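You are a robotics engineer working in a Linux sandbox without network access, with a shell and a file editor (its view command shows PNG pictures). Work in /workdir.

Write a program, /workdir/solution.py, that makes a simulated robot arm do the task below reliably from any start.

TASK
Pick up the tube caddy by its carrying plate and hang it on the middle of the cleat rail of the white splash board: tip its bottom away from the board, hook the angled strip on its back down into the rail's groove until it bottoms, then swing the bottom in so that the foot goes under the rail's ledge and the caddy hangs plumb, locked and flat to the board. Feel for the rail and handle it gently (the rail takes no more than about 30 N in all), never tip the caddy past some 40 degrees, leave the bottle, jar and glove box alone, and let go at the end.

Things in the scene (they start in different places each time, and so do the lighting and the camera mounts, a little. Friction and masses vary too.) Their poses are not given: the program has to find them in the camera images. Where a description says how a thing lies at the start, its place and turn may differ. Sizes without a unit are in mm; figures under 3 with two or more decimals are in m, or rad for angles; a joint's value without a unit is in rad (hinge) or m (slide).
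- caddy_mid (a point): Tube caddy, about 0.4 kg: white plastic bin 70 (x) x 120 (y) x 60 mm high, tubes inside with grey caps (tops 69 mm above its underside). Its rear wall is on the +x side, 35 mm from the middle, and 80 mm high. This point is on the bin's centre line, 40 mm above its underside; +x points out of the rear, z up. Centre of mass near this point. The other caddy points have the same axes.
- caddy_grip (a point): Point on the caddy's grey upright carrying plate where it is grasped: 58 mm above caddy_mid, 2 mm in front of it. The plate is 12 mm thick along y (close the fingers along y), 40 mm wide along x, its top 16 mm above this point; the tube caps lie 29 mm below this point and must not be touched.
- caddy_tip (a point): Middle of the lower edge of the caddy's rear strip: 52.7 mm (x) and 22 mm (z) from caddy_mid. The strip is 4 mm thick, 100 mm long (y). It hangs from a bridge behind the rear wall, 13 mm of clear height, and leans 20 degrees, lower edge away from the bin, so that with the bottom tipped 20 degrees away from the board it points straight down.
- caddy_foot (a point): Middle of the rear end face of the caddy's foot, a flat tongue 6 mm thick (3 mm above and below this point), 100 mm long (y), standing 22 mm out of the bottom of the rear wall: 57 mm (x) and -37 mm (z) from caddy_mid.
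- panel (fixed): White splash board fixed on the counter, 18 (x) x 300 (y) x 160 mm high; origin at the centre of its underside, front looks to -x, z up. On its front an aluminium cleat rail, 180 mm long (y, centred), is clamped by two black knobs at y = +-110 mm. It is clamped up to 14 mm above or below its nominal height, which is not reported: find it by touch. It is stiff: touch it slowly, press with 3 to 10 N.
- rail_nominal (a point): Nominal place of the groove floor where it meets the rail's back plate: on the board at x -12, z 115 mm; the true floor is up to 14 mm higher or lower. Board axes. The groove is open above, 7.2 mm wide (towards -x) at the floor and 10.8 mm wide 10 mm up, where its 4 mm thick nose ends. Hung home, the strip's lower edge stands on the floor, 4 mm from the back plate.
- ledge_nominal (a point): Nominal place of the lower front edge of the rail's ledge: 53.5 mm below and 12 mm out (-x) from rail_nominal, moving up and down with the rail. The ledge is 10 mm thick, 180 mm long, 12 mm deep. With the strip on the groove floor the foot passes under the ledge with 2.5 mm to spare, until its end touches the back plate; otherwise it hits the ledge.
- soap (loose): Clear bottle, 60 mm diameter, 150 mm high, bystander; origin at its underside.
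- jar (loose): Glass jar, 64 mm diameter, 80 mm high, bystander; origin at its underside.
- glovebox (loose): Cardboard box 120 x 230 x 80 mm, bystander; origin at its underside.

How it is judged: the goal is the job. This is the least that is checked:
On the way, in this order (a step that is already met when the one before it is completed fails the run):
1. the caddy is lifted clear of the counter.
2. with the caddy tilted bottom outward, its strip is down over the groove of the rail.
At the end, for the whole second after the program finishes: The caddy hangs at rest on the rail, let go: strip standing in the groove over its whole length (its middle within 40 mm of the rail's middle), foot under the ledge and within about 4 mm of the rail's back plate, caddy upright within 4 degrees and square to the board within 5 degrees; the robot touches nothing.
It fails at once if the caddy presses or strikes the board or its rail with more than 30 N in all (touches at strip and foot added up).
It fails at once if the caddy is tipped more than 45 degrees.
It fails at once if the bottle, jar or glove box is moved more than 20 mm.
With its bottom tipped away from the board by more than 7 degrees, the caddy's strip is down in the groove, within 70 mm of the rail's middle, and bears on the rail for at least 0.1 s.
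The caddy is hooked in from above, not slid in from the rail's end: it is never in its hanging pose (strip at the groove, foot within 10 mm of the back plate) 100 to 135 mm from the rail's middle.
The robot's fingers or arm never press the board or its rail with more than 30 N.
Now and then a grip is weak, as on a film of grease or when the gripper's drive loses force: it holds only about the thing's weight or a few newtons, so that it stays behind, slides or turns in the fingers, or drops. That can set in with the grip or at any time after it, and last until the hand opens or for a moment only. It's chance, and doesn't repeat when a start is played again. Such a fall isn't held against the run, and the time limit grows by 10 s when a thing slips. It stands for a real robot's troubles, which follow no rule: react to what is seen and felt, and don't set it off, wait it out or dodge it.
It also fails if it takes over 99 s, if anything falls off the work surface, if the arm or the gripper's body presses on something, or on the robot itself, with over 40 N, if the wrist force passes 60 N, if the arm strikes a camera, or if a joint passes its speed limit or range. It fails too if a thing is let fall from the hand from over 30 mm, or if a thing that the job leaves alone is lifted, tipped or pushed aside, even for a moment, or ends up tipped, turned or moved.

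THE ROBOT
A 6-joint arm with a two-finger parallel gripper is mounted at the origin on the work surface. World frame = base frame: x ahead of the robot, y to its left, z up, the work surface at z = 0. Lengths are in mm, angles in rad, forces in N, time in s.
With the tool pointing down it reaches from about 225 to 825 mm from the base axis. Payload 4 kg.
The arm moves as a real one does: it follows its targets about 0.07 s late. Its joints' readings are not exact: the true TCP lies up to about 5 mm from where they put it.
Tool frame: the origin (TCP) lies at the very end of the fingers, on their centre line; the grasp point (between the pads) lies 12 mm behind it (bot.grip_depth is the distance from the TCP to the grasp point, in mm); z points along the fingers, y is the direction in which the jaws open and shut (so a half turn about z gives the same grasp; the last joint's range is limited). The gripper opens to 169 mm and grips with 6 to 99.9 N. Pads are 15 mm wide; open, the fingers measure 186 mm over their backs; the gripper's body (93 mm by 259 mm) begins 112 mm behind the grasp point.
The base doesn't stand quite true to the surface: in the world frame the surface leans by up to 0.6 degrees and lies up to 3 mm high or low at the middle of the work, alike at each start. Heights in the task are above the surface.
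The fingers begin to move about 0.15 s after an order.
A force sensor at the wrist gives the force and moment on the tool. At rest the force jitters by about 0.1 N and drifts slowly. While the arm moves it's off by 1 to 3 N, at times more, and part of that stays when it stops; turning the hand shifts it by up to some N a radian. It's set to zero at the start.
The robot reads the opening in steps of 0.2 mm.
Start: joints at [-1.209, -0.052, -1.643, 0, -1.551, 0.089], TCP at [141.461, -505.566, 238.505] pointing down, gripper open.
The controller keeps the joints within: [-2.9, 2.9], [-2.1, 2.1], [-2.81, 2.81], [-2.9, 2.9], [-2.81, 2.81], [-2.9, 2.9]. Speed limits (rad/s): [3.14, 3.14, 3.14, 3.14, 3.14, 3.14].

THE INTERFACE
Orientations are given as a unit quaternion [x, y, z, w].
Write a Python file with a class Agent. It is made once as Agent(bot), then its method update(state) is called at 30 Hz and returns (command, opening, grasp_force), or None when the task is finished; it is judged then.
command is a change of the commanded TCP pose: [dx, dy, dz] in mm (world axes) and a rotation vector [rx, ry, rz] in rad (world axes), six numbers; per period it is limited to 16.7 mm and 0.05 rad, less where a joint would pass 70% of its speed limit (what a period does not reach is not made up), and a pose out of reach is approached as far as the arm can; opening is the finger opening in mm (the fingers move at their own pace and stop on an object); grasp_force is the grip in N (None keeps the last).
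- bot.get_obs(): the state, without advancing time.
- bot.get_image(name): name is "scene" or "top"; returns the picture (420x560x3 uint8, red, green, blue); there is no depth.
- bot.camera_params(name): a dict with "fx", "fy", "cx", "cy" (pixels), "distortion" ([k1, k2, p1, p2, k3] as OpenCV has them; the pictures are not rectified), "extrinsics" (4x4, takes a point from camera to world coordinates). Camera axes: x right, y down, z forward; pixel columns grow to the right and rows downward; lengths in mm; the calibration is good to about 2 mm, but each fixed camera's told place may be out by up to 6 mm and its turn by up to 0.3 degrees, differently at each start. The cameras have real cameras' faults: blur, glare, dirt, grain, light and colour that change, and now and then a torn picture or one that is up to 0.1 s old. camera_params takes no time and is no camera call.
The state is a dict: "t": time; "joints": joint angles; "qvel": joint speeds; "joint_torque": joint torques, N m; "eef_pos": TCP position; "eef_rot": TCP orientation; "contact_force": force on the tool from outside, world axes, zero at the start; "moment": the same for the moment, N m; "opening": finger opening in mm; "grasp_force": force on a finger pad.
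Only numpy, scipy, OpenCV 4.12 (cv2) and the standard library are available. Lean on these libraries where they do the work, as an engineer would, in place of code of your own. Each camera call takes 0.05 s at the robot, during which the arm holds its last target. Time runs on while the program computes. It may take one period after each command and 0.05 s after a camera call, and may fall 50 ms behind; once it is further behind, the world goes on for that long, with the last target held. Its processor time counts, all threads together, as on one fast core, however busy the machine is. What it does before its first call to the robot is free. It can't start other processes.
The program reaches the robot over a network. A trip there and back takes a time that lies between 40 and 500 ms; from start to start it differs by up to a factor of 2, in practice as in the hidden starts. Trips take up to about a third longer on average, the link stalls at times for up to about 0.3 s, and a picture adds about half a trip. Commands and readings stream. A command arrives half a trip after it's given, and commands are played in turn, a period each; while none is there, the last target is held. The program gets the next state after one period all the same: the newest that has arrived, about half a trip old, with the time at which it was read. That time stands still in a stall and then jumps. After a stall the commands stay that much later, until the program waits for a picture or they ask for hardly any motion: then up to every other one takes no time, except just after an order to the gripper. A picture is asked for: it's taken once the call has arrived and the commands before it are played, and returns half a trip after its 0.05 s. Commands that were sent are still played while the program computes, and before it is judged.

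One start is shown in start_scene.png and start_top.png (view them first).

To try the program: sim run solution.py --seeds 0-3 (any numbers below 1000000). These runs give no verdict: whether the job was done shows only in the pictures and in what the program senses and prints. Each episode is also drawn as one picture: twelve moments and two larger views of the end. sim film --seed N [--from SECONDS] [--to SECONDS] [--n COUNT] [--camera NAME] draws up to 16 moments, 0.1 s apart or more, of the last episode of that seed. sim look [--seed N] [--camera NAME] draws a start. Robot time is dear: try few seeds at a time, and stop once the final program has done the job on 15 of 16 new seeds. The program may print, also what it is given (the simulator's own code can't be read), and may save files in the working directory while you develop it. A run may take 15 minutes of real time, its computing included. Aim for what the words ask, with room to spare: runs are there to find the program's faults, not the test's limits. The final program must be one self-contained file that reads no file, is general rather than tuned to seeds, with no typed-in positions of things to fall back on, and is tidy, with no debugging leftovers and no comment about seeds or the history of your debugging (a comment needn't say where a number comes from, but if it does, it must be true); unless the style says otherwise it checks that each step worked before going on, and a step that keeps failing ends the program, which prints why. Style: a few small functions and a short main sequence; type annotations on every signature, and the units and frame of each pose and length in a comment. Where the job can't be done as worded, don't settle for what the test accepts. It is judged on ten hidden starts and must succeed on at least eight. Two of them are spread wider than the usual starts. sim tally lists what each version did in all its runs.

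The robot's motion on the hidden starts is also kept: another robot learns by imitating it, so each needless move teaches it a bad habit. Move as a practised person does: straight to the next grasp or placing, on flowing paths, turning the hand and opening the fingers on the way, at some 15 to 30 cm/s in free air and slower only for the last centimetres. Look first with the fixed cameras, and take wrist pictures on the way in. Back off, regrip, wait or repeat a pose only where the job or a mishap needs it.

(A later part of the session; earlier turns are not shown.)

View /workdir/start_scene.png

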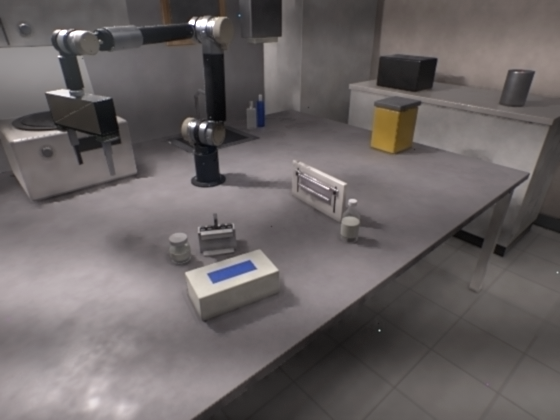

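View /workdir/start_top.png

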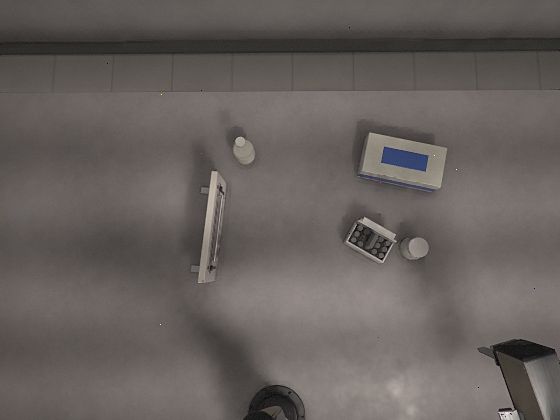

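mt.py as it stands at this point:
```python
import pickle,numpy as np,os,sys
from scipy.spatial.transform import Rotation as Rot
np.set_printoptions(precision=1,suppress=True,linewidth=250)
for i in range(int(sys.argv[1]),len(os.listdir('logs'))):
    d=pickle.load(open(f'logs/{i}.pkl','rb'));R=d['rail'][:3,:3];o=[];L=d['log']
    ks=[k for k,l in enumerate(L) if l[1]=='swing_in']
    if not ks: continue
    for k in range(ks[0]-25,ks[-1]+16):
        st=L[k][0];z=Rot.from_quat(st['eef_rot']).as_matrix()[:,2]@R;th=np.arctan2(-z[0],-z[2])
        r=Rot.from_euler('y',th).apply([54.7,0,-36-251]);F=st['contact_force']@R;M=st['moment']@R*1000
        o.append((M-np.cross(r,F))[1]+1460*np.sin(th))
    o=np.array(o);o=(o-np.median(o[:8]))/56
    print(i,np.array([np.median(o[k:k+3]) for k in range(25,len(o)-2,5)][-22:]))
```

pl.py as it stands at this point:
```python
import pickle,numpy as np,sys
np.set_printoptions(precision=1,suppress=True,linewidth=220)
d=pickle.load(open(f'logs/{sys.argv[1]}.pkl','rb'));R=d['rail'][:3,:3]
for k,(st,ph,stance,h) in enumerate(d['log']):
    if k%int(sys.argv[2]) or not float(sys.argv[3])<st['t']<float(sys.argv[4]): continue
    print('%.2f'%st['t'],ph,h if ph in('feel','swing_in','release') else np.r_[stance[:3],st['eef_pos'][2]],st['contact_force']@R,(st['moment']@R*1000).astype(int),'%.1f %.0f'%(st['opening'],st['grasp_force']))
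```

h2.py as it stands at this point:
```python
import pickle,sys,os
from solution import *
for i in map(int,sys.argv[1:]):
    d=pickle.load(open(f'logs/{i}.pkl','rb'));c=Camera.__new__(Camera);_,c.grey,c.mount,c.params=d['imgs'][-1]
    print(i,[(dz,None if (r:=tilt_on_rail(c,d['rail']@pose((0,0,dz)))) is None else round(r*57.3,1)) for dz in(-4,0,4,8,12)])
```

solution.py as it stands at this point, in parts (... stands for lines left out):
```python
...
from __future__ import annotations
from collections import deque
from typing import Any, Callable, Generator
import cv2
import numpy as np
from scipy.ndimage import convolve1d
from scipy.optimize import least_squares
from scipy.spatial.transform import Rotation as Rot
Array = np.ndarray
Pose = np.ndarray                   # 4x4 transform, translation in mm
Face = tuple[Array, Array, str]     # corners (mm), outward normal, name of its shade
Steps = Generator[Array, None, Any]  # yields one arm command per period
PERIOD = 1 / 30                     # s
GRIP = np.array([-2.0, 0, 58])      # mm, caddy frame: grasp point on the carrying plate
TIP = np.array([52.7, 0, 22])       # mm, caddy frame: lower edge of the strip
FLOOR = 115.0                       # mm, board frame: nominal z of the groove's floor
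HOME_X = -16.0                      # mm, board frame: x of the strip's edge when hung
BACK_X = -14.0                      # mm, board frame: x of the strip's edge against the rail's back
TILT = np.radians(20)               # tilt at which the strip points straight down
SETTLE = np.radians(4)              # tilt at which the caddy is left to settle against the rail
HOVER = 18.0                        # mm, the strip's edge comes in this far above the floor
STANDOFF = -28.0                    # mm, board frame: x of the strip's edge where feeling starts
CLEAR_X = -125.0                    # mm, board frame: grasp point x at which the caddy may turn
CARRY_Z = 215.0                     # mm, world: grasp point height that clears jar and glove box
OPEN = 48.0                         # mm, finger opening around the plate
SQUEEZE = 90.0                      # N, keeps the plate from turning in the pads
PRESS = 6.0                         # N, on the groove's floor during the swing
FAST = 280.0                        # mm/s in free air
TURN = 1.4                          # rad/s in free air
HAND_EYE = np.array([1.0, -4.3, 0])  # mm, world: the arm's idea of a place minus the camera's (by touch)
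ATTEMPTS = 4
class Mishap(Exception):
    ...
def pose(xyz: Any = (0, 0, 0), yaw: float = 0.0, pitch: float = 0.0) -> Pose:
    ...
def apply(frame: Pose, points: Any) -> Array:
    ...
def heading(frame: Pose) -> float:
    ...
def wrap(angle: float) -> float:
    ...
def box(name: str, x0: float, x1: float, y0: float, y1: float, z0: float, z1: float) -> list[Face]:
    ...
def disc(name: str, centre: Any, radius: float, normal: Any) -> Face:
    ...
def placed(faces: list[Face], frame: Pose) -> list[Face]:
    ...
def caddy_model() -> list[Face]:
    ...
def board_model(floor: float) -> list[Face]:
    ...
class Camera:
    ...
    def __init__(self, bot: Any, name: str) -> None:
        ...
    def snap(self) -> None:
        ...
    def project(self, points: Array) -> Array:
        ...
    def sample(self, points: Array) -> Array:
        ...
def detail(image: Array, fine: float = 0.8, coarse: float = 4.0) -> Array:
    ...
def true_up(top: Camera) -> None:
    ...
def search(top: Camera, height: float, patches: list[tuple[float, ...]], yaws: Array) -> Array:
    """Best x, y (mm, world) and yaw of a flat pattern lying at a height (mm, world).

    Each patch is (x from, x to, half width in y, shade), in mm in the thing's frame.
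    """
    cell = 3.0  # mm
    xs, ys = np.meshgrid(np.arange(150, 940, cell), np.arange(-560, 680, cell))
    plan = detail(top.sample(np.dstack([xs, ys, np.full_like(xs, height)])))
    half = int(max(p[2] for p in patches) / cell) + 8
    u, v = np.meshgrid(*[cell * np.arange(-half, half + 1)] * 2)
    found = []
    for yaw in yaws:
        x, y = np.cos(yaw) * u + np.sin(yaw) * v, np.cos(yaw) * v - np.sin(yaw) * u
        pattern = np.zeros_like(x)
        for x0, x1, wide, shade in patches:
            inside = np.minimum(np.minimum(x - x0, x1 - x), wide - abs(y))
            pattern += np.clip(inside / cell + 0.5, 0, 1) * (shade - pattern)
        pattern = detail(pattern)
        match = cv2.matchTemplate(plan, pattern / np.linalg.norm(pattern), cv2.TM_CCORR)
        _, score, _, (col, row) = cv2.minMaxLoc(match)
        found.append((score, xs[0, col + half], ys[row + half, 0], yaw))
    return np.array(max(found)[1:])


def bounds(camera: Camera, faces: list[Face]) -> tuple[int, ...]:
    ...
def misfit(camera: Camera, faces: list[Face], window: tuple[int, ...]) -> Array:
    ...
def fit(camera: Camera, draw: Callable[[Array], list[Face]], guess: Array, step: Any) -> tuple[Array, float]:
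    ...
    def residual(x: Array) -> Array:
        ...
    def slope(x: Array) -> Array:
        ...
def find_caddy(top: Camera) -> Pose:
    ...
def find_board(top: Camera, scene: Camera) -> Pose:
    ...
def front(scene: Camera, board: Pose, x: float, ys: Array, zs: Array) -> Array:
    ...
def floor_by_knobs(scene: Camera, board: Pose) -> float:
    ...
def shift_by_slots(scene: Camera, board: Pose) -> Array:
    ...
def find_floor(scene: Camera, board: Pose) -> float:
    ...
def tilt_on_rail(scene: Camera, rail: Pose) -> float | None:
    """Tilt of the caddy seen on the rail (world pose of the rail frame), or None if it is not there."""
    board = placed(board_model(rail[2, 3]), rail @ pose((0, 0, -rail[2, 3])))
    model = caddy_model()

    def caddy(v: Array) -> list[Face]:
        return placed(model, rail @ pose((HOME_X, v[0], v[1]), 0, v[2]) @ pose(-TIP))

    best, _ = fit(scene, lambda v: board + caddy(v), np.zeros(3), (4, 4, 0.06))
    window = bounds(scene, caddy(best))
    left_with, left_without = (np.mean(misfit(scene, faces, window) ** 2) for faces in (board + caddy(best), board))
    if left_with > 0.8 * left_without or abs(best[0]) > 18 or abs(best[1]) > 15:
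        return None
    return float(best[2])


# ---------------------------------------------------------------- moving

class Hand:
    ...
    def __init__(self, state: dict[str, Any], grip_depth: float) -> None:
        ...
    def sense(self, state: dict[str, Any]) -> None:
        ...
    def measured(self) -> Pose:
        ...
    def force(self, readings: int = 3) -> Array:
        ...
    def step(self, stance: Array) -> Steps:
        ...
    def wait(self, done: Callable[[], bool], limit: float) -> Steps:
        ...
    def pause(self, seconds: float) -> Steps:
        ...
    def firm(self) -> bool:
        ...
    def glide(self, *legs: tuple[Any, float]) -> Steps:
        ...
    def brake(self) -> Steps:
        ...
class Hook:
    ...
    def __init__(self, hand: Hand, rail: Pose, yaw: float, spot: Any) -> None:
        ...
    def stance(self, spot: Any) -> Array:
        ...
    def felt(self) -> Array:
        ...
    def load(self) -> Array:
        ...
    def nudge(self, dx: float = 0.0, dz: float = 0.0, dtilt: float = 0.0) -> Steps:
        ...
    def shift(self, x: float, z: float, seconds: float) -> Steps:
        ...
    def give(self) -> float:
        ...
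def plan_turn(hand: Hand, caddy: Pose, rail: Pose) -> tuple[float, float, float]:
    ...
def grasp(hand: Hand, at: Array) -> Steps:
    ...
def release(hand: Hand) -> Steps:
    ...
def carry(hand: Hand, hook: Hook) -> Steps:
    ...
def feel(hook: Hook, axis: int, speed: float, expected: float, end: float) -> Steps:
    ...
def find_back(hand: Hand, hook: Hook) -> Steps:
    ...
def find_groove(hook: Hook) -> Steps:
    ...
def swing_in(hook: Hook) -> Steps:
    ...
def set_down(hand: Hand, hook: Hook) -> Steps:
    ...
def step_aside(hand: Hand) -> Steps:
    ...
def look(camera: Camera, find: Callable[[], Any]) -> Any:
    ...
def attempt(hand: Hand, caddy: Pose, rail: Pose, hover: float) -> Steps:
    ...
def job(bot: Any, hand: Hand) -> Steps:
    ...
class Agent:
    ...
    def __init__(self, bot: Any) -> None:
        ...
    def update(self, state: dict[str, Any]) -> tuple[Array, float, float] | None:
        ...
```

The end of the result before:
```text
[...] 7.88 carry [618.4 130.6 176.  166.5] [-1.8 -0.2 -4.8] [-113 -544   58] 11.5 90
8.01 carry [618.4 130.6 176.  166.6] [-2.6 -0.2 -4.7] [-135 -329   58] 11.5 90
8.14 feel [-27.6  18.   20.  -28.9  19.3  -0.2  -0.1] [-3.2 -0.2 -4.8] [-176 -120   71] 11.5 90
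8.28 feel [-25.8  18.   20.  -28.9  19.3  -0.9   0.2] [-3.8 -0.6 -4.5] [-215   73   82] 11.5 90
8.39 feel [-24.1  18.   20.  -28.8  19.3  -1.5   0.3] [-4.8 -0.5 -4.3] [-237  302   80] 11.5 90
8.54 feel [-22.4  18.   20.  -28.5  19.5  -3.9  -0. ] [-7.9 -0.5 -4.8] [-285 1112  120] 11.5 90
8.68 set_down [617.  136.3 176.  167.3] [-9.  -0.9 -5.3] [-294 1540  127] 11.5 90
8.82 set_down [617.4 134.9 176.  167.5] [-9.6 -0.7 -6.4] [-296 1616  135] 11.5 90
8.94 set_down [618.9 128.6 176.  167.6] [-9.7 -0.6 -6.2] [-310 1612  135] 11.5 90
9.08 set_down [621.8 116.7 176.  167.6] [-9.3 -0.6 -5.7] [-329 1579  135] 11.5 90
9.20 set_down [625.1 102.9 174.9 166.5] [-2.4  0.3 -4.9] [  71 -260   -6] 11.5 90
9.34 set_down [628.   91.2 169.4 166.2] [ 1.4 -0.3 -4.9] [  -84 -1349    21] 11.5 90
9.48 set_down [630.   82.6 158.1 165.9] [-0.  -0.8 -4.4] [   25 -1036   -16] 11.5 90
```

```bash
cd /workdir; python3 - <<'E'
s=open('solution.py').read()
a='''    best, _ = fit(scene, lambda v: board + caddy(v), np.zeros(3), (4, 4, 0.06))
    window = bounds(scene, caddy(best))
    left_with, left_without = (np.mean(misfit(scene, faces, window) ** 2) for faces in (board + caddy(best), board))
    if left_with > 0.8 * left_without or abs(best[0]) > 18 or abs(best[1]) > 15:
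        return None
'''
b='''    def unexplained(faces: list[Face]) -> float:
        return float(np.mean(misfit(scene, board + faces, window) ** 2))

    window = bounds(scene, caddy(np.zeros(3)))
    guesses = [np.array([y, z, 0.0]) for y in (-4, 0, 4) for z in range(-9, 13, 3)]  # mm, rail frame; tilt
    best, _ = fit(scene, lambda v: board + caddy(v), min(guesses, key=lambda v: unexplained(caddy(v))), (4, 4, 0.06))
    if unexplained(caddy(best)) > 0.8 * unexplained([]) or np.abs(best[:2]).max() > 18:
        return None
'''
assert a in s;open('solution.py','w').write(s.replace(a,b))
E
cat > h2.py <<'E'
import pickle,sys,os
from solution import *
for i in range(10,len(os.listdir('logs'))):
    d=pickle.load(open(f'logs/{i}.pkl','rb'));c=Camera.__new__(Camera);_,_,c.mount,c.params=d['imgs'][-1];o=[]
    for n,c.grey,*_ in d['imgs']:
        if n=='scene': o.append([None if (r:=tilt_on_rail(c,d['rail']@pose((0,0,dz)))) is None else round(r*57.3,1) for dz in(-4,0,4)])
    print(i,o)
E
OMP_NUM_THREADS=1 python3 h2.py; cat solution.py wrap.txt > dev.py; sim run dev.py --seeds 30-35 | grep -v drawn; python3 mt.py 17; sed -n '/- moving/,$p' solution.py
```

```text
10 [[None, None, None], [-2.7, -2.7, -2.3]]
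11 [[None, None, None], [0.0, -0.0, -0.2]]
12 [[None, None, None], [-1.5, -1.0, -1.4]]
13 [[None, None, None], [None, None, None], [-0.3, -1.2, -1.3]]
14 [[None, None, None], [None, None, None], [-0.8, -1.3, 0.3]]
15 [[None, None, None], [0.4, 0.2, 0.9]]
16 [[None, None, None], [None, None, None], [0.6, 1.0, 0.8]]
seed 30: ran (19.11 s, 0.52 s of it while the program computed)
  peaks (forces smoothed over 0.04 s; joint_speed as a share of its limit): {'wrist_N': 8.38, 'joint_speed': 0.36}
  printed:
    The caddy hangs on the rail.
    grasp@5.1 carry@8.6 feel0@10.9=-13.8 feel1@13.9=5.2 swing@15.8 felt[-17.3   5.1] tilt3.8 load[0.1 5.2] release@16.4 SEEN -1.2
    peak side -7.2 0.9 down 12.3 rail [612.9 301.6 119.5] facing 1.0 q6 1.31
    log 17
seed 31: ran (21.06 s, 0.41 s of it while the program computed)
  peaks (forces smoothed over 0.04 s; joint_speed as a share of its limit): {'wrist_N': 11.81, 'joint_speed': 0.4}
  printed:
    The caddy hangs on the rail.
    grasp@4.4 carry@8.0 feel0@11.1=-10.1 feel1@16.0=-1.5 swing@18.0 felt[-14.7  -1.6] tilt3.8 load[-0.1 13.1] release@18.4 SEEN 0.7
    peak side -7.7 1.8 down 16.4 rail [591.7  83.9 122. ] facing 1.0 q6 1.55
    log 18
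seed 32: ran (22.37 s, 0.43 s of it while the program computed)
  peaks (forces smoothed over 0.04 s; joint_speed as a share of its limit): {'wrist_N': 9.11, 'joint_speed': 0.47}
  printed:
    The caddy hangs on the rail.
    grasp@5.1 carry@8.8 feel0@11.7=-12.5 feel1@17.1=-2.8 swing@19.0 felt[-16.3  -2.5] tilt3.8 load[0. 5.] release@19.5 SEEN -0.2
    peak side -8.3 0.3 down 10.2 rail [433.1 108.7 122.5] facing 1.0 q6 1.38
    log 20
seed 33: ran (22.04 s, 0.47 s of it while the program computed)
  peaks (forces smoothed over 0.04 s; joint_speed as a share of its limit): {'wrist_N': 8.6, 'joint_speed': 0.37}
  printed:
    The caddy hangs on the rail.
    grasp@5.1 carry@8.2 feel0@11.2=-11.0 feel1@16.7=-2.7 swing@18.7 felt[-14.6  -2.3] tilt3.8 load[0.3 5.3] release@19.2 SEEN -0.0
    peak side -7.4 0.4 down 10.2 rail [477.4 150.7 120. ] facing 1.0 q6 1.25
    log 19
seed 34: ran (19.85 s, 0.57 s of it while the program computed)
  peaks (forces smoothed over 0.04 s; joint_speed as a share of its limit): {'wrist_N': 8.78, 'joint_speed': 0.51}
  printed:
    The caddy hangs on the rail.
    grasp@5.1 carry@8.2 feel0@10.8=-11.4 feel1@14.2=3.8 swing@16.3 felt[-15.6   4.1] tilt3.8 load[-0.3  4.2] release@16.9 SEEN -1.2
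    peak side -7.6 0.7 down 10.8 rail [382.1 320.2 111.5] facing -1.0 q6 2.28
    log 21
seed 35: ran (21.72 s, 0.56 s of it while the program computed)
  peaks (forces smoothed over 0.04 s; joint_speed as a share of its limit): {'wrist_N': 8.59, 'joint_speed': 0.41}
  printed:
    The caddy hangs on the rail.
    grasp@4.6 carry@8.8 feel0@11.6=-9.7 feel1@16.4=-1.1 swing@18.4 felt[-13.5  -0.6] tilt3.8 load[0.1 9.7] release@18.8 SEEN 0.6
    peak side -7.6 1.6 down 11.9 rail [639.1 133.7 105. ] facing 1.0 q6 1.75
    log 22
6 run
17 [ 0.5  0.   2.2 -0.1 -0.8  2.4  0.6 -0.2  0.9  1.8  3.7  2.9  0.8  1.1]
18 [-0.   0.   1.8 -0.8  0.4  2.9  0.7  0.1  1.5  2.1  1.1  2.7  3.1  1.9]
19 [ 0.8  1.2  0.6  0.3 -1.3  1.   0.6  0.6  0.7 -0.3  0.4 -0.2  2.7  1.1]
20 [-0.3 -0.5 -1.8  1.4  0.8  1.9  1.4  1.   1.5 -0.3  1.6  1.5  2.4  1.7]
21 [-0.1  0.2  1.7  1.2  0.5  1.9  1.4  0.1  4.2  0.3  1.3  2.6  2.6  4.2  2.8]
22 [ 0.6  0.5  1.   1.1  2.2  2.7 -0.2  0.7  3.2  2.6  0.5  0.4 -0.  -1.1]
# ---------------------------------------------------------------- moving

class Hand:
    """The gripper's commanded and measured state.

    A stance is [x, y, z, yaw, tilt]: the grasp point (mm, world), the heading of the tool's x axis
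    (not wrapped, so that it tells the last joint's turn) and the tilt of the held caddy.
    """

    def __init__(self, state: dict[str, Any], grip_depth: float) -> None:
        self.state = state
        self.forces: deque[Array] = deque(maxlen=6)  # latest readings, world axes
        self.fresh = True                            # the state is newer than the one before
        self.tool = pose((0, 0, -grip_depth)) @ np.diag([1.0, -1, -1, 1])  # TCP in the stance's frame
        self.target = self.measured()                # commanded TCP pose, world
        self.stance = np.r_[apply(self.target, (0, 0, -grip_depth)), heading(self.target), 0]
        self.velocity = np.zeros(5)                  # change of stance per period
        self.facing = 1.0                            # +1 if the tool's x is the caddy's x, else -1
        self.opening = OPEN
        self.holding = False

    def sense(self, state: dict[str, Any]) -> None:
        """Take in the newest state."""
        self.fresh = state["t"] > self.state["t"]
        self.state = state
        self.forces.append(np.array(state["contact_force"]))

    def measured(self) -> Pose:
        """World pose of the TCP as the joints report it."""
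        out = pose(self.state["eef_pos"])
        out[:3, :3] = Rot.from_quat(self.state["eef_rot"]).as_matrix()
        return out

    def force(self, readings: int = 3) -> Array:
        """Median of the latest wrist forces, world axes."""
        return np.median(list(self.forces)[-readings:], axis=0)

    def step(self, stance: Array) -> Steps:
        """Command a stance for one period, and notice if the caddy has left the fingers."""
        goal = pose(stance[:3], stance[3], self.facing * stance[4]) @ self.tool
        turn = Rot.from_matrix(goal[:3, :3] @ self.target[:3, :3].T).as_rotvec()
        command = np.r_[goal[:3, 3] - self.target[:3, 3], turn]
        self.velocity, self.stance, self.target = stance - self.stance, np.array(stance), goal
        yield command
        if self.holding and self.state["opening"] < 7:
            self.holding = False
            raise Mishap("the caddy slipped out of the fingers")

    def wait(self, done: Callable[[], bool], limit: float) -> Steps:
        """Hold still until done() or for limit seconds; returns whether it came true."""
        for _ in range(int(limit / PERIOD)):
            if done():
                return True
            yield from self.step(self.stance)
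        return done()

    def pause(self, seconds: float) -> Steps:
        """Hold still."""
        yield from self.wait(lambda: False, seconds)

    def firm(self) -> bool:
        """Whether the fingers squeeze about as hard as ordered."""
        return bool(self.state["grasp_force"] > SQUEEZE / 2)

    def glide(self, *legs: tuple[Any, float]) -> Steps:
        """Flow through (stance, speed in mm/s) legs, with rounded corners and soft ends."""
        track = [self.stance]
        for goal, speed in legs:
            change = np.array(goal) - track[-1]
            seconds = max(np.linalg.norm(change[:3]) / speed, np.linalg.norm(change[3:]) / TURN)
            track += list(np.linspace(track[-1], goal, int(seconds / PERIOD) + 2)[1:])
        kernel = np.hanning(19)
        padded = np.pad(track, ((8, 8), (0, 0)), "edge")
        for stance in convolve1d(padded, kernel / kernel.sum(), axis=0, mode="nearest")[1:]:
            yield from self.step(stance)

    def brake(self) -> Steps:
        """Come to a soft stop."""
        while np.abs(self.velocity * [1, 1, 1, 100, 100]).max() > 0.3:
            yield from self.step(self.stance + 0.7 * self.velocity)


class Hook:
    """The held caddy at the rail.

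    A spot is [x, z, tilt]: the strip's edge (mm, rail frame) and the caddy's tilt. The rail frame
    is the board frame raised to the height at which the groove's floor was seen.
    """

    def __init__(self, hand: Hand, rail: Pose, yaw: float, spot: Any) -> None:
        self.hand, self.rail, self.yaw = hand, rail, yaw
        self.spot = np.array(spot, float)  # commanded
        self.zero = np.zeros(3)            # wrist force with the caddy hanging free, world axes
        self.sag = np.zeros(2)             # mm, measured minus commanded x and z in free air

    def stance(self, spot: Any) -> Array:
        """The hand's stance that puts the caddy at a spot."""
        grasp = apply(self.rail @ pose((spot[0], 0, spot[1]), 0, spot[2]), GRIP - TIP)
        return np.r_[grasp, self.yaw, spot[2]]

    def felt(self) -> Array:
        """Measured x and z of the strip's edge (mm, rail frame)."""
        grasp = np.linalg.inv(self.rail) @ self.hand.measured() @ np.linalg.inv(self.hand.tool)
        return apply(grasp, (TIP - GRIP) * [self.hand.facing, 1, 1])[::2] - self.sag

    def load(self) -> Array:
        """Force of the rail on the caddy along the rail frame's x and z."""
        return ((self.hand.force() - self.zero) @ self.rail[:3, :3])[::2]

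    def nudge(self, dx: float = 0.0, dz: float = 0.0, dtilt: float = 0.0) -> Steps:
        """Change the commanded spot (mm, rail frame) for one period."""
        self.spot += [dx, dz, dtilt]
        yield from self.hand.step(self.stance(self.spot))

    def shift(self, x: float, z: float, seconds: float) -> Steps:
        """Move the strip's edge evenly to x, z (mm, rail frame)."""
        count = int(seconds / PERIOD)
        each = ([x, z] - self.spot[:2]) / count
        for _ in range(count):
            yield from self.nudge(*each)

    def give(self) -> float:
        """Step along x (mm, rail frame) that yields to the groove's sides."""
        return float(np.clip(0.4 * self.load()[0], -3, 3)) * PERIOD * self.hand.fresh


def plan_turn(hand: Hand, caddy: Pose, rail: Pose) -> tuple[float, float, float]:
    """Facing, and the yaws for grasping and hanging, with least turning within the last joint's range."""
    options = []
    for facing, flip in ((1.0, 0.0), (-1.0, np.pi)):
        bearings = [np.arctan2(frame[1, 3], frame[0, 3]) for frame in (caddy, rail)]
        twists = np.array([wrap(b - heading(frame) - flip) for b, frame in zip(bearings, (caddy, rail))])
        pick, hang = bearings - twists
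        cost = abs(hang - pick) + 0.3 * abs(pick - hand.stance[3]) + 100 * max(np.abs(twists).max() - 2.6, 0)
        options.append((cost, facing, pick, hang))
    return min(options)[1:]


def grasp(hand: Hand, at: Array) -> Steps:
    """Come down over the carrying plate to a stance and close on it; close anew if the grip is weak."""
    up = np.array([0, 0, 1, 0, 0])
    yield from hand.glide((at + 80 * up, FAST), (at + 20 * up, 170), (at, 80))
    for _ in range(3):
        hand.opening = 0.0
        yield from hand.wait(lambda: hand.state["opening"] < 14 and hand.firm(), 1.8)
        if not 9 < hand.state["opening"] < 14:
            raise Mishap("the fingers did not close on the carrying plate")
        if hand.firm():
            hand.holding = True
            return
        yield from release(hand)
    raise Mishap("the gripper does not squeeze")


def release(hand: Hand) -> Steps:
    """Open the fingers and wait until they are off the plate."""
    hand.holding, hand.opening = False, OPEN
    yield from hand.wait(lambda: hand.state["opening"] > 18, 1.5)


def carry(hand: Hand, hook: Hook) -> Steps:
    """Lift the caddy, turn it to the board, and tilt it on the way to the hook's spot."""
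    too_near = max(apply(np.linalg.inv(hook.rail), hand.stance[:3])[0] - CLEAR_X, 0)  # mm
    lifted = np.r_[hand.stance[:2] - too_near * hook.rail[:2, 0], CARRY_Z, hand.stance[3:]]
    before = np.r_[apply(hook.rail, (CLEAR_X, 0, 0))[:2], CARRY_Z, hook.yaw, 0.6 * TILT]
    firm = True
    for command in hand.glide((lifted, 220), (before, FAST), (hook.stance(hook.spot - [14, 0, 0]), 170),
                              (hook.stance(hook.spot), 60)):
        yield command
        firm &= hand.firm()
    if not firm:
        raise Mishap("the grip weakened on the way")


def feel(hook: Hook, axis: int, speed: float, expected: float, end: float) -> Steps:
    """Creep along x (axis 0) or z (axis 1) until touched; returns where (mm, rail frame), or None at end.

    The speed (mm/s) halves towards the expected place. The command never runs more than half a
    second's travel ahead of the measured arm, which caps the force whatever the link's delay.
    """
    start = hook.spot[axis]
    way = np.sign(end - start)
    for _ in range(int((3 * abs(end - start) / speed + 2) / PERIOD)):
        here, load = hook.felt()[axis], -way * hook.load()[axis]
        under_way = way * (here - start) > 1.0  # before that, readings still tell of the last move
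        if load > (2.5 if under_way else 5.0):
            return here
        if way * (here - end) > 0:
            return None
        pace = speed * np.interp(way * (expected - hook.spot[axis]), [2, 8], [0.5, 1])
        change = np.zeros(2)
        change[axis] = way * pace * PERIOD * (way * (hook.spot[axis] - here) < 0.5 * pace + 0.3)
        change[0] += hook.give() * (axis == 1 and under_way)
        yield from hook.nudge(*change)
    raise Mishap("the caddy is stuck")


def find_back(hand: Hand, hook: Hook) -> Steps:
    """Touch the back of the rail with the strip, and stand off over the middle of the groove."""
    yield from hand.wait(lambda: hook.felt()[0] > hook.spot[0] - 1.0, 1.0)
    yield from hand.pause(0.15)
    hook.zero = hand.force(5)
    back = yield from feel(hook, 0, 13.0, BACK_X, BACK_X + 14)
    if back is None or back < STANDOFF + 2.5:
        raise Mishap("the strip did not meet the back of the rail where it should")
    hook.sag[1] = hook.felt()[1] - hook.spot[1]
    yield from hook.shift(back - 3.5, hook.spot[1], 0.3)


def find_groove(hook: Hook) -> Steps:
    """Lower the strip until it bottoms; at an unexpected place, make sure that the nose holds it."""
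    floor = yield from feel(hook, 1, 6.0, 0.0, -14.0)
    if floor is None:
        raise Mishap("the groove's floor was not found")
    x = hook.spot[0]
    if abs(floor) > 6.5 or x < HOME_X - 9:
        yield from hook.shift(x, floor + 2.5, 0.3)
        nose = yield from feel(hook, 0, 10.0, x - 3, x - 7)
        yield from hook.shift(x, floor + 2.5, 0.4)
        if nose is None:
            raise Mishap("the caddy bears on the rail but its strip is not in the groove")
    yield from hook.shift(x, floor - 0.5, 0.15)


def swing_in(hook: Hook) -> Steps:
    """Turn the caddy about the strip's edge, kept on the floor, until the foot is well under the ledge.

    The caddy's weight closes the last degrees: forcing them would wedge strip and foot against each
    other. A hand that sinks tells that the caddy has turned in the fingers, so it stops sooner.
    """
    level, lowest = max(hook.spot[1] - 0.5, -3.0), hook.spot[1] - 7  # mm, rail frame
    for _ in range(int(7 / PERIOD)):
        (side, down), (_, z, tilt), here = hook.load(), hook.spot, hook.felt()[1]
        turned = np.clip((level - here) / 45, 0, np.radians(6))
        if tilt < SETTLE + turned or side < -7:
            return
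        # The target stays close to the measured height, or joint friction would wind it up.
        wanted = max(np.clip(z + 0.3 * (down - PRESS) * PERIOD, here - 1.3, here + 1.0), lowest)
        would_hit_ledge = down < 1.5 and tilt > np.radians(9) and z > lowest + 0.1
        turn = 0.0 if would_hit_ledge or down > 18 else -np.radians(9) * PERIOD
        yield from hook.nudge(*hook.hand.fresh * np.array([hook.give(), np.clip(wanted - z, -0.1, 0.1), turn]))
    print("The swing stalled; the caddy's weight has to finish it.")


def set_down(hand: Hand, hook: Hook) -> Steps:
    """Take a caddy that sits wrongly in the fingers off the rail and stand it in front of the board."""
    x, z = hook.spot[0] - 1, max(hook.spot[1], HOVER)
    standing = 40 + TIP[2] - hook.rail[2, 3]  # mm, rail frame: z of the strip's edge on the counter
    hook.spot = np.array([CLEAR_X + 45, standing + 25, 0])
    yield from hand.glide((hook.stance((x, z, TILT)), 30), (hook.stance((x - 45, z, TILT)), 120),
                          (hook.stance(hook.spot), 120))
    yield from hand.pause(0.6)
    hook.zero = hand.force(5)
    yield from feel(hook, 1, 8.0, standing, standing - 7)


def step_aside(hand: Hand) -> Steps:
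    """Swing the empty hand about the base, out of the top camera's way."""
    x, y, _, yaw, _ = hand.stance
    bearing = min(np.arctan2(y, x) - 0.55, -0.45)
    aside = apply(pose(yaw=bearing), (450, 0, 240))  # mm, world
    yield from hand.glide((np.r_[aside, yaw + bearing - np.arctan2(y, x), 0], FAST))


def look(camera: Camera, find: Callable[[], Any]) -> Any:
    """What find() makes of the camera's picture, with up to two new pictures if it fails."""
    for _ in range(2):
        try:
            return find()
        except Mishap:
            camera.snap()
    return find()


def attempt(hand: Hand, caddy: Pose, rail: Pose, hover: float) -> Steps:
    """One go at the job, coming in hover mm above the floor; returns whether it went without mishap."""
    hand.facing, pick, hang = plan_turn(hand, caddy, rail)
    hook = Hook(hand, rail, hang, (STANDOFF, hover, TILT))
    try:
        yield from grasp(hand, np.r_[apply(caddy, GRIP), pick, 0])
        yield from carry(hand, hook)
        yield from find_back(hand, hook)
        yield from find_groove(hook)
        yield from swing_in(hook)
        return True
    except Mishap as why:
        print(f"Mishap: {why}.")
    yield from hand.brake()
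    if hand.holding:
        try:
            yield from set_down(hand, hook)
        except Mishap as why:
            print(f"Mishap: {why}.")
    return False


def job(bot: Any, hand: Hand) -> Steps:
    """Look, hang the caddy and check that it hangs; start over after a mishap."""
    top, scene = Camera(bot, "top"), Camera(bot, "scene")
    top.snap()
    scene.snap()
    true_up(top)
    board = look(top, lambda: find_board(top, scene))
    rail = board @ pose((0, 0, find_floor(scene, board)))
    for count in range(ATTEMPTS):
        if count:
            yield from step_aside(hand)
            top.snap()
        hooked = yield from attempt(hand, look(top, lambda: find_caddy(top)), rail, HOVER + 5 * count)
        yield from release(hand)
        yield from hand.glide((np.r_[hand.stance[:2], CARRY_Z, hand.stance[3:]], 200))
        scene.snap()
        tilt = tilt_on_rail(scene, rail)
        if tilt is not None and abs(tilt) < np.radians(6):
            print("The caddy hangs on the rail.")
            return
        if hooked or tilt is not None:
            raise Mishap("the caddy was let go at the rail but is not seen hanging plumb")
    raise Mishap(f"the caddy does not hang after {ATTEMPTS} attempts")


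class Agent:
    """Plays the job's commands, one for each period."""

    def __init__(self, bot: Any) -> None:
        self.hand = Hand(bot.get_obs(), bot.grip_depth)
        self.steps = job(bot, self.hand)

    def update(self, state: dict[str, Any]) -> tuple[Array, float, float] | None:
        """The next change of TCP pose (mm and rad, world axes), opening (mm) and grip force (N)."""
        self.hand.sense(state)
        try:
            return next(self.steps), self.hand.opening, SQUEEZE
        except Mishap as why:
            print(f"Stopped: {why}.")
        except StopIteration:
            pass
        return None
```

```bash
cd /workdir; python3 - <<'E'
s=open('solution.py').read()
def rep(a,b,n=1):
    global s
    assert s.count(a)==n,a
    s=s.replace(a,b)
rep("np.arange(150, 940, cell)","np.arange(110, 940, cell)")
rep('''    lifted = np.r_[hand.stance[:2] - too_near * hook.rail[:2, 0], CARRY_Z, hand.stance[3:]]
''','''    lifted, clear = (np.r_[hand.stance[:2] - away * hook.rail[:2, 0], CARRY_Z, hand.stance[3:]]
                     for away in (min(too_near, 10), too_near))
''')
rep('''hand.glide((lifted, 220), (before, FAST), (hook.stance(hook.spot - [14, 0, 0]), 170),
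                              (hook.stance(hook.spot), 60)):''','''hand.glide((lifted, 220), (clear, FAST), (before, FAST),
                              (hook.stance(hook.spot - [14, 0, 0]), 170), (hook.stance(hook.spot), 60)):''')
rep('''            track += list(np.linspace(track[-1], goal, int(seconds / PERIOD) + 2)[1:])''','''            track += list(np.linspace(track[-1], goal, int(np.ceil(seconds / PERIOD)) + 1)[1:])''')
rep('''    yield from hand.wait(lambda: hand.state["opening"] > 18, 1.5)
''','''    if not (yield from hand.wait(lambda: hand.state["opening"] > 18, 3.0)):
        raise Mishap("the fingers do not open")
''')
rep("standing + 25","standing + 30")
rep('''        grasp = apply(self.rail @ pose((spot[0], 0, spot[1]), 0, spot[2]), GRIP - TIP)
        return np.r_[grasp, self.yaw, spot[2]]''','''        point = apply(self.rail @ pose((spot[0], 0, spot[1]), 0, spot[2]), GRIP - TIP)  # mm, world
        return np.r_[point, self.yaw, spot[2]]''')
rep('''        grasp = np.linalg.inv(self.rail) @ self.hand.measured() @ np.linalg.inv(self.hand.tool)
        return apply(grasp,''','''        frame = np.linalg.inv(self.rail) @ self.hand.measured() @ np.linalg.inv(self.hand.tool)
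        return apply(frame,''')
rep('''"""Facing, and the yaws for grasping and hanging, with least turning within the last joint's range."""''','''"""Facing, and the yaws for grasping and hanging, with least turning within the last joint's range.

    caddy and rail are world poses.
    """''')
rep('''"""One go at the job, coming in hover mm above the floor; returns whether it went without mishap."""''','''"""One go at the job; returns whether it went without mishap.

    caddy and rail are world poses; the strip's edge comes in hover mm above the floor.
    """''')
rep("find_floor(scene, board)))\n","find_floor(scene, board)))  # world pose of the rail frame\n")
open('solution.py','w').write(s)
E
awk 'length>120' solution.py; sim run solution.py --seeds 100-107
```

```text
seed 100: ran (22.79 s, 0.44 s of it while the program computed)
  peaks (forces smoothed over 0.04 s; joint_speed as a share of its limit): {'wrist_N': 7.64, 'joint_speed': 0.55}
  printed:
    The caddy hangs on the rail.
seed 101: ran (20.49 s, 0.42 s of it while the program computed)
  peaks (forces smoothed over 0.04 s; joint_speed as a share of its limit): {'wrist_N': 7.7, 'joint_speed': 0.62}
  printed:
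    The caddy hangs on the rail.
seed 102: ran (54.25 s, 0.77 s of it while the program computed)
  peaks (forces smoothed over 0.04 s; joint_speed as a share of its limit): {'wrist_N': 8.28, 'joint_speed': 0.42}
  printed:
    Mishap: the grip weakened on the way.
    Mishap: the grip weakened on the way.
    The caddy hangs on the rail.
seed 103: ran (21.7 s, 0.4 s of it while the program computed)
  peaks (forces smoothed over 0.04 s; joint_speed as a share of its limit): {'wrist_N': 11.59, 'joint_speed': 0.38}
  printed:
    The caddy hangs on the rail.
seed 104: ran (19.72 s, 0.57 s of it while the program computed)
  peaks (forces smoothed over 0.04 s; joint_speed as a share of its limit): {'wrist_N': 7.23, 'joint_speed': 0.59}
  printed:
    The caddy hangs on the rail.
seed 105: ran (20.82 s, 0.42 s of it while the program computed)
  peaks (forces smoothed over 0.04 s; joint_speed as a share of its limit): {'wrist_N': 9.52, 'joint_speed': 0.4}
  printed:
    The caddy hangs on the rail.
seed 106: ran (37.13 s, 0.56 s of it while the program computed)
  peaks (forces smoothed over 0.04 s; joint_speed as a share of its limit): {'wrist_N': 8.21, 'joint_speed': 0.35}
  printed:
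    Mishap: the grip weakened on the way.
    The caddy hangs on the rail.
seed 107: ran (22.38 s, 0.48 s of it while the program computed)
  peaks (forces smoothed over 0.04 s; joint_speed as a share of its limit): {'wrist_N': 11.39, 'joint_speed': 0.55}
  printed:
    The caddy hangs on the rail.
seed 100 drawn, picture: /workdir/pics/film_49_100.png
seed 101 drawn, picture: /workdir/pics/film_49_101.png
seed 102 drawn, picture: /workdir/pics/film_49_102.png
seed 103 drawn, picture: /workdir/pics/film_49_103.png
seed 104 drawn, picture: /workdir/pics/film_49_104.png
seed 105 drawn, picture: /workdir/pics/film_49_105.png
seed 106 drawn, picture: /workdir/pics/film_49_106.png
seed 107 drawn, picture: /workdir/pics/film_49_107.png
8 run
```

```bash
cd /workdir; cat solution.py wrap.txt > dev.py; sim run dev.py --seeds 102-102;  sim run dev.py --seeds 106-106; python3 - <<'E'
import pickle,numpy as np,os
for i in range(len(os.listdir('logs'))):
    L=pickle.load(open(f'logs/{i}.pkl','rb'))['log']
    g=[(round(l[0]['t'],2),round(l[0]['grasp_force']),round(l[0]['opening'],1)) for l in L if l[1]=='carry' and l[0]['grasp_force']<85]
    if g: print(i,len(g),g[:8])
E
```

```text
seed 102: ran (21.7 s, 0.45 s of it while the program computed)
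  peaks (forces smoothed over 0.04 s; joint_speed as a share of its limit): {'wrist_N': 8.58, 'joint_speed': 0.42}
  printed:
    The caddy hangs on the rail.
    grasp@4.9 carry@8.5 feel0@11.5=-11.5 feel1@16.3=-0.4 swing@18.3 felt[-16.   -0.2] tilt3.8 load[ 0.4 10.9] release@18.9 SEEN -0.1
    peak side -6.7 1.2 down 12.4 rail [628.  163.9 121. ] facing 1.0 q6 1.34
    log 23
seed 102 drawn, picture: /workdir/pics/film_50_102.png
1 run
seed 106: ran (37.64 s, 0.93 s of it while the program computed)
  peaks (forces smoothed over 0.04 s; joint_speed as a share of its limit): {'wrist_N': 7.97, 'joint_speed': 0.34}
  printed:
    Mishap: the caddy slipped out of the fingers.
    Mishap: the caddy slipped out of the fingers.
    The caddy hangs on the rail.
    grasp@4.7 release@6.4 SEEN None step_aside@9.0 grasp@12.0 release@13.6 SEEN None step_aside@16.1 grasp@19.3 carry@22.5 feel0@25.5=-8.7 feel1@31.1=1.5 swing@34.5 felt[-12.8  -1.5] tilt6.5 load[-1.5  9.2] release@34.9 SEEN -1.5
    peak side -6.8 0.3 down 10.0 rail [553.3 282.8 131. ] facing 1.0 q6 1.17
    log 24
seed 106 drawn, picture: /workdir/pics/film_51_106.png
1 run
7 11 [(4.89, 67, 11.5), (4.92, 37, 11.7), (4.96, 32, 11.9), (5.0, 30, 11.9), (5.03, 30, 11.9), (5.07, 30, 11.9), (5.09, 30, 11.9), (5.12, 30, 11.9)]
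10 19 [(7.38, 6, 11.9), (7.41, 6, 11.9), (7.44, 6, 11.9), (7.48, 6, 11.9), (7.52, 6, 11.9), (7.55, 6, 11.9), (7.58, 6, 11.9), (7.62, 6, 11.9)]
11 61 [(4.78, 3, 12.5), (6.72, 6, 11.9), (6.76, 6, 11.9), (6.78, 6, 11.9), (6.78, 6, 11.9), (6.78, 6, 11.9), (6.78, 6, 11.9), (6.78, 6, 11.9)]
13 9 [(6.84, 0, 2.7), (6.87, 0, 1.5), (6.9, 0, 0.8), (6.93, 0, 0.4), (6.97, 0, 0.4), (7.01, 0, 0.4), (7.04, 0, 0.4), (7.08, 0, 0.4)]
14 36 [(6.38, 6, 11.9), (6.38, 6, 11.9), (6.38, 6, 11.9), (6.38, 6, 11.9), (6.38, 6, 11.9), (6.38, 6, 11.9), (6.6, 6, 11.9), (6.63, 6, 11.9)]
24 49 [(4.97, 28, 11.9), (5.0, 17, 11.9), (5.03, 15, 11.9), (5.07, 14, 11.9), (5.1, 14, 11.9), (5.13, 14, 11.9), (5.17, 14, 11.9), (5.18, 14, 11.9)]
```

```bash
cd /workdir; python3 pl.py 24 3 4.4 6.6; echo; python3 pl.py 24 3 11.7 13.6; echo;  python3 pl.py 24 8 29.5 35; echo; python3 pl.py 7 8 4.3 12
```

View /workdir/pics/film_49_102.png

```text
4.44 grasp [436.3 -53.2  98.   88.1] [-0.2  0.3  0.1] [  4 -15   9] 48.0 0
4.57 grasp [436.3 -53.2  98.   88.1] [-0.2  0.3  0.2] [ -1 -14   3] 46.3 0
4.67 grasp [436.3 -53.2  98.   88.1] [-0.2  0.3  0.3] [  0 -19  11] 24.6 0
4.77 carry [436.3 -53.2  98.1  88.1] [0.1 0.7 2.5] [ -55 -316   11] 11.5 90
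4.88 carry [436.3 -53.2 100.3  88.1] [-0.1  0.8  2.5] [ -36 -164    6] 11.5 90
4.97 carry [436.3 -53.2 107.7  88.1] [-0.4  0.5  0.4] [ -36 -112   43] 11.9 28
5.07 carry [436.3 -53.2 122.2  88.1] [-0.1  0.6  1. ] [ -45 -124   13] 11.9 14
5.17 carry [436.3 -53.2 142.   88.1] [-0.1  0.6  1. ] [ -50 -124   25] 11.9 14
5.24 carry [436.3 -53.2 163.8  88.1] [-0.3 -0.9  0. ] [-374  -77   11] 11.9 14
5.38 carry [436.7 -52.6 184.6  92.9] [-0.1  0.9 -3. ] [-109 -139    4] 11.9 14
5.47 carry [438.6 -49.5 201.2 105.5] [ 0.4  1.  -3.3] [18 -1 15] 11.9 14
5.57 carry [441.2 -45.3 210.1 125. ] [ 1.   1.1 -0.6] [-8 -7  9] 3.3 0
5.63 carry [442.1 -43.9 213.2 139.5] [ 0.6  0.7 -0.1] [ -8 -22  -1] 0.8 0
5.77 carry [442.4 -43.4 214.2 168.4] [-1.   1.7  0.9] [21  0  4] 0.4 0
5.88 release [ -28.    18.    20.  -351.7   32.6    0.2    1.2] [0.2 1.4 1.2] [12  2  8] 0.4 0
5.96 release [ -28.    18.    20.  -347.2   42.5   -0.2    1.2] [-0.  -0.2  1. ] [ -2 -16  12] 0.4 0
6.08 release [ -28.    18.    20.  -342.1   47.4   -0.3    0.9] [-0.3  0.4  0.4] [-20   2  15] 0.4 0
6.16 release [ -28.    18.    20.  -341.1   48.1   -0.3    0.2] [-0.5  0.1  0.2] [-19 -13   9] 0.4 0
6.27 release [ -28.    18.    20.  -340.6   48.1   -0.3    0.1] [-0.2  0.3  0.1] [-20  -5   5] 0.4 0
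6.38 release [ -28.    18.    20.  -340.4   48.1   -0.2   -0.1] [-0.2  0.2 -0.1] [-22   2   7] 16.1 0
6.47 release [ -28.    18.    20.  -340.4   48.1   -0.1   -0.1] [-0.1  0.3 -0.2] [-8 -1  2] 38.0 0
6.58 release [ -28.    18.    20.  -340.3   48.2   -0.2   -0. ] [-0.2  0.4 -0. ] [-14   0  12] 47.0 0

11.72 grasp [432.9 -55.8  98.   88.2] [-0.2  0.3 -0.1] [ 2 -7  5] 48.0 0
11.82 grasp [432.9 -55.8  98.   88.2] [-0.3  0.3  0.3] [ 9 -9  5] 48.0 0
11.93 grasp [432.9 -55.8  98.   88.2] [-0.2  0.3  0.3] [ -8 -11   7] 36.1 0
12.03 carry [432.9 -55.8  98.   88.2] [-2.6  1.8  3. ] [ 26 398  61] 11.5 90
12.09 carry [432.9 -55.8  99.1  88.1] [0.  0.7 2.1] [ -30 -144    6] 11.5 90
12.16 carry [432.9 -55.8 104.5  88.1] [-0.2  0.6  2.3] [ -35 -129    4] 11.5 90
12.32 carry [432.9 -55.8 116.6  88.1] [-0.2  0.7  1.1] [ -54 -144   22] 11.7 33
12.42 carry [432.9 -55.8 135.   88.1] [-0.2  0.5  1.4] [ -50 -144   16] 11.7 33
12.53 carry [432.9 -55.8 156.5  88.3] [-0.1 -0.3 -3.9] [-275 -189    5] 11.7 32
12.63 carry [433.  -55.6 178.   95.1] [-1.   1.3 -4.3] [-29 -76  11] 11.7 32
12.73 carry [434.4 -53.5 196.4 111.1] [ 0.5  0.4 -1.9] [ 18 -37  -4] 11.1 32
12.84 carry [435.4 -51.9 204.9 134. ] [ 1.6 -0.   0.9] [ -33 -150   14] 1.3 0
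12.93 carry [435.7 -51.4 207.8 154.3] [-0.1  1.1 -0.1] [  5 -11  10] 0.4 0
13.03 carry [435.8 -51.2 208.8 175.1] [-1.1 -0.1  1.2] [5 4 8] 0.4 0
13.13 release [ -28.    23.    20.  -353.7   34.9   -0.2    1.7] [-0.6  0.2  2.1] [ 2  5 12] 0.4 0
13.24 release [ -28.    23.    20.  -351.7   41.6    0.1    1.3] [0.2 0.  0.8] [-14 -10   4] 0.4 0
13.31 release [ -28.    23.    20.  -350.5   42.7   -0.1    0.9] [-0.3  0.5  0.4] [ -8 -11  12] 0.4 0
13.43 release [ -28.    23.    20.  -349.4   43.2    0.2    0.2] [0.2 0.4 0.1] [ -9 -22   0] 0.4 0
13.49 release [ -28.    23.    20.  -349.3   43.1    0.     0.1] [-0.1  0.3  0.2] [ 4 -5  8] 1.3 0

29.72 feel [-12.3   4.9  20.  -12.2   6.9  -0.    0. ] [-0.9  0.1 -4.2] [    4 -1023    -6] 11.5 90
29.98 feel [-12.3   3.8  20.  -12.2   5.6  -0.1   0.3] [-1.   0.1 -4.1] [    3 -1026    -9] 11.5 90
30.26 feel [-12.3   2.8  20.  -12.2   4.3  -0.1   0.2] [-0.9  0.4 -4.1] [   -2 -1007   -13] 11.5 90
30.50 feel [-12.3   1.9  20.  -12.2   3.3  -0.1   0.3] [-1.   0.3 -3.9] [    3 -1016    -7] 11.5 90
30.79 feel [-12.4   1.1  20.  -12.3   1.9  -0.3   0.3] [-1.1  0.  -3.9] [    1 -1009   -10] 11.5 90
31.05 feel [-12.4   0.3  20.  -12.3   1.5  -0.2   2. ] [-1.   0.7 -1.9] [  38 -876  -32] 11.5 90
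31.32 swing_in [-12.4   0.8  19.7 -12.5   0.1  -0.2  -0.2] [-1.   0.1 -4.4] [   -6 -1025   -15] 11.5 90
31.53 swing_in [-12.4   0.3  19.7 -12.5  -0.1  -0.6   0.8] [-1.5 -0.1 -3.4] [ -24 -903  -11] 11.5 90
31.84 swing_in [-12.4  -0.1  19.7 -13.1  -0.5   0.    0.1] [-0.8  0.2 -4.2] [  -7 -995  -12] 11.5 90
32.08 swing_in [-12.4  -0.6  19.7 -12.9  -0.2  -0.    0.2] [-0.9  0.3 -4. ] [   9 -997  -15] 11.5 90
32.38 swing_in [-12.4  -1.   19.7 -12.7  -0.5  -0.2  -0. ] [-0.9  0.4 -4.3] [    1 -1001   -13] 11.5 90
32.66 swing_in [-12.5  -1.5  19.7 -12.7  -0.9  -0.    0.1] [-0.9  0.4 -4. ] [   10 -1000   -17] 11.5 90
32.89 swing_in [-12.5  -2.   19.7 -12.5  -1.1  -0.1   0.9] [-0.9  0.5 -3.2] [ -23 -924  -24] 11.5 90
33.14 swing_in [-12.5  -2.3  17.9 -12.5  -1.3  -0.5   2.8] [-1.3  0.9 -1.3] [  36 -772  -55] 11.5 90
33.45 swing_in [-12.6  -2.4  15.5 -12.6  -1.6  -1.1   6.2] [-1.9  1.3  2.5] [  35 -267 -116] 11.5 90
33.72 swing_in [-12.8  -2.3  13.1 -12.7  -1.6  -1.3   8.7] [-2.3  0.5  4.6] [  70  -81 -100] 11.5 90
33.98 swing_in [-13.   -2.   10.7 -12.8  -1.6  -1.7   9.9] [-2.6  1.2  5.5] [ 49 -37 -86] 11.5 90
34.25 swing_in [-13.1  -1.7   8.3 -12.8  -1.6  -1.2  10. ] [-1.8  0.6  5.8] [  9 -29 -64] 11.5 90
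34.52 release [-13.2  -1.5   6.5 -12.9  -1.5  -1.3   9.2] [-2.2  0.4  4.7] [-86 -83 -47] 11.5 90
34.78 release [-13.2  -1.5   6.5 -12.9  -1.5  -1.1   8.4] [-1.8 -0.4  4.1] [-275 -357  -28] 11.5 90

4.37 grasp [ 433.5 -251.5   98.    88.2] [ 0.1 -0.3 -0. ] [-14 -15  -5] 47.6 0
4.67 carry [ 433.5 -251.5   99.1   88.1] [0.1 0.  0.8] [-71 -10  -5] 11.5 90
4.92 carry [ 433.5 -251.5  128.4   88.1] [0.1 0.1 1.2] [-133  -58   -3] 11.7 37
5.19 carry [ 433.8 -250.6  184.6   89.6] [-0.1  0.3 -4.8] [-55 -44 -14] 11.9 30
5.47 carry [ 440.9 -227.7  213.9  134.5] [-0.3 -0.5 -5.6] [-25 -23 -11] 11.3 90
5.68 carry [ 454.8 -182.7  215.   179.9] [-0.5  0.1 -3.9] [-17   3 -17] 11.3 90
5.99 carry [ 469.  -136.9  215.   203.8] [-1.8 -0.7 -5. ] [ 4 37 -1] 11.3 90
6.25 carry [483.1 -91.  215.  204.3] [ 0.1 -0.2 -4.1] [-113   37   -7] 11.3 90
6.53 carry [497.3 -45.2 215.  204.3] [-0.7 -0.9 -5. ] [-213   46   -8] 11.3 90
6.79 carry [511.5   0.7 215.  204.3] [ 0.7 -1.3 -4.2] [-303  -48  -12] 11.3 90
6.99 carry [525.7  46.5 215.  204.3] [-0.  -2.7 -4. ] [-359 -144   -6] 11.3 90
7.33 carry [537.   91.4 213.  204.3] [-0.1 -2.6 -6. ] [-304 -352   -3] 11.3 90
7.60 carry [531.6 129.1 200.7 204.5] [ 1.3 -1.7 -4.2] [-176 -529    7] 11.3 90
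7.83 carry [525.  149.6 195.1 203.6] [ 2.2 -2.3 -3. ] [-128 -690   36] 11.3 90
8.13 carry [523.8 153.2 195.  188.8] [ 2.5 -1.2 -5.3] [  -32 -1100    25] 11.3 90
8.38 carry [523.8 153.2 195.  185.7] [ 1.8 -1.5 -5. ] [    8 -1090     0] 11.3 90
8.62 feel [-26.7  18.   20.  -27.9  19.2  -0.3   0.3] [ 1.5 -1.5 -4.5] [    1 -1034    10] 11.3 90
8.93 feel [-24.5  18.   20.  -27.5  19.   -0.3   0.1] [ 1.2 -1.6 -4.8] [    2 -1029    14] 11.3 90
9.14 feel [-22.4  18.   20.  -25.9  19.2  -0.8   0.3] [ 1.  -1.7 -4.6] [    1 -1048    13] 11.3 90
9.47 feel [-20.3  18.   20.  -23.2  19.6  -0.2  -0.1] [ 1.6 -1.4 -5. ] [    4 -1046     2] 11.3 90
9.72 feel [-18.1  18.   20.  -21.4  19.7  -0.3   0.4] [ 1.3 -1.3 -4.4] [   14 -1048     4] 11.3 90
10.00 feel [-16.   18.   20.  -19.1  19.7  -0.7   0.4] [ 1.  -1.5 -4.4] [  -9 -962  -17] 11.3 90
10.27 feel [-14.7  18.   20.  -18.3  19.9  -1.5   1.7] [ 0.2 -1.6 -2.6] [ -46 -561  -34] 11.3 90
10.53 feel [-12.5  18.   20.  -15.2  20.   -0.8   2.4] [ 0.9 -1.4 -2.1] [ -62 -719    0] 11.3 90
10.80 feel [-10.4  18.   20.  -12.8  19.3  -0.4  -0.1] [ 1.6 -1.6 -5. ] [   25 -1084     5] 11.3 90
11.02 feel [ -8.3  18.   20.  -10.2  18.9  -0.1   0.2] [ 1.6 -1.8 -4.7] [   12 -1031     8] 11.3 90
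11.33 feel [-6.1 18.  20.  -8.9 19.4  0.   0.1] [ 1.4 -1.6 -4.7] [   -8 -1049    15] 11.3 90
11.60 feel [-4.8 18.  20.  -8.4 19.5 -0.4  0.1] [ 1.3 -1.7 -4.8] [    0 -1037     6] 11.3 90
11.85 feel [-2.9 18.  20.  -6.3 19.6 -0.4  0.3] [ 1.3 -1.5 -4.6] [    6 -1050    10] 11.3 90
```

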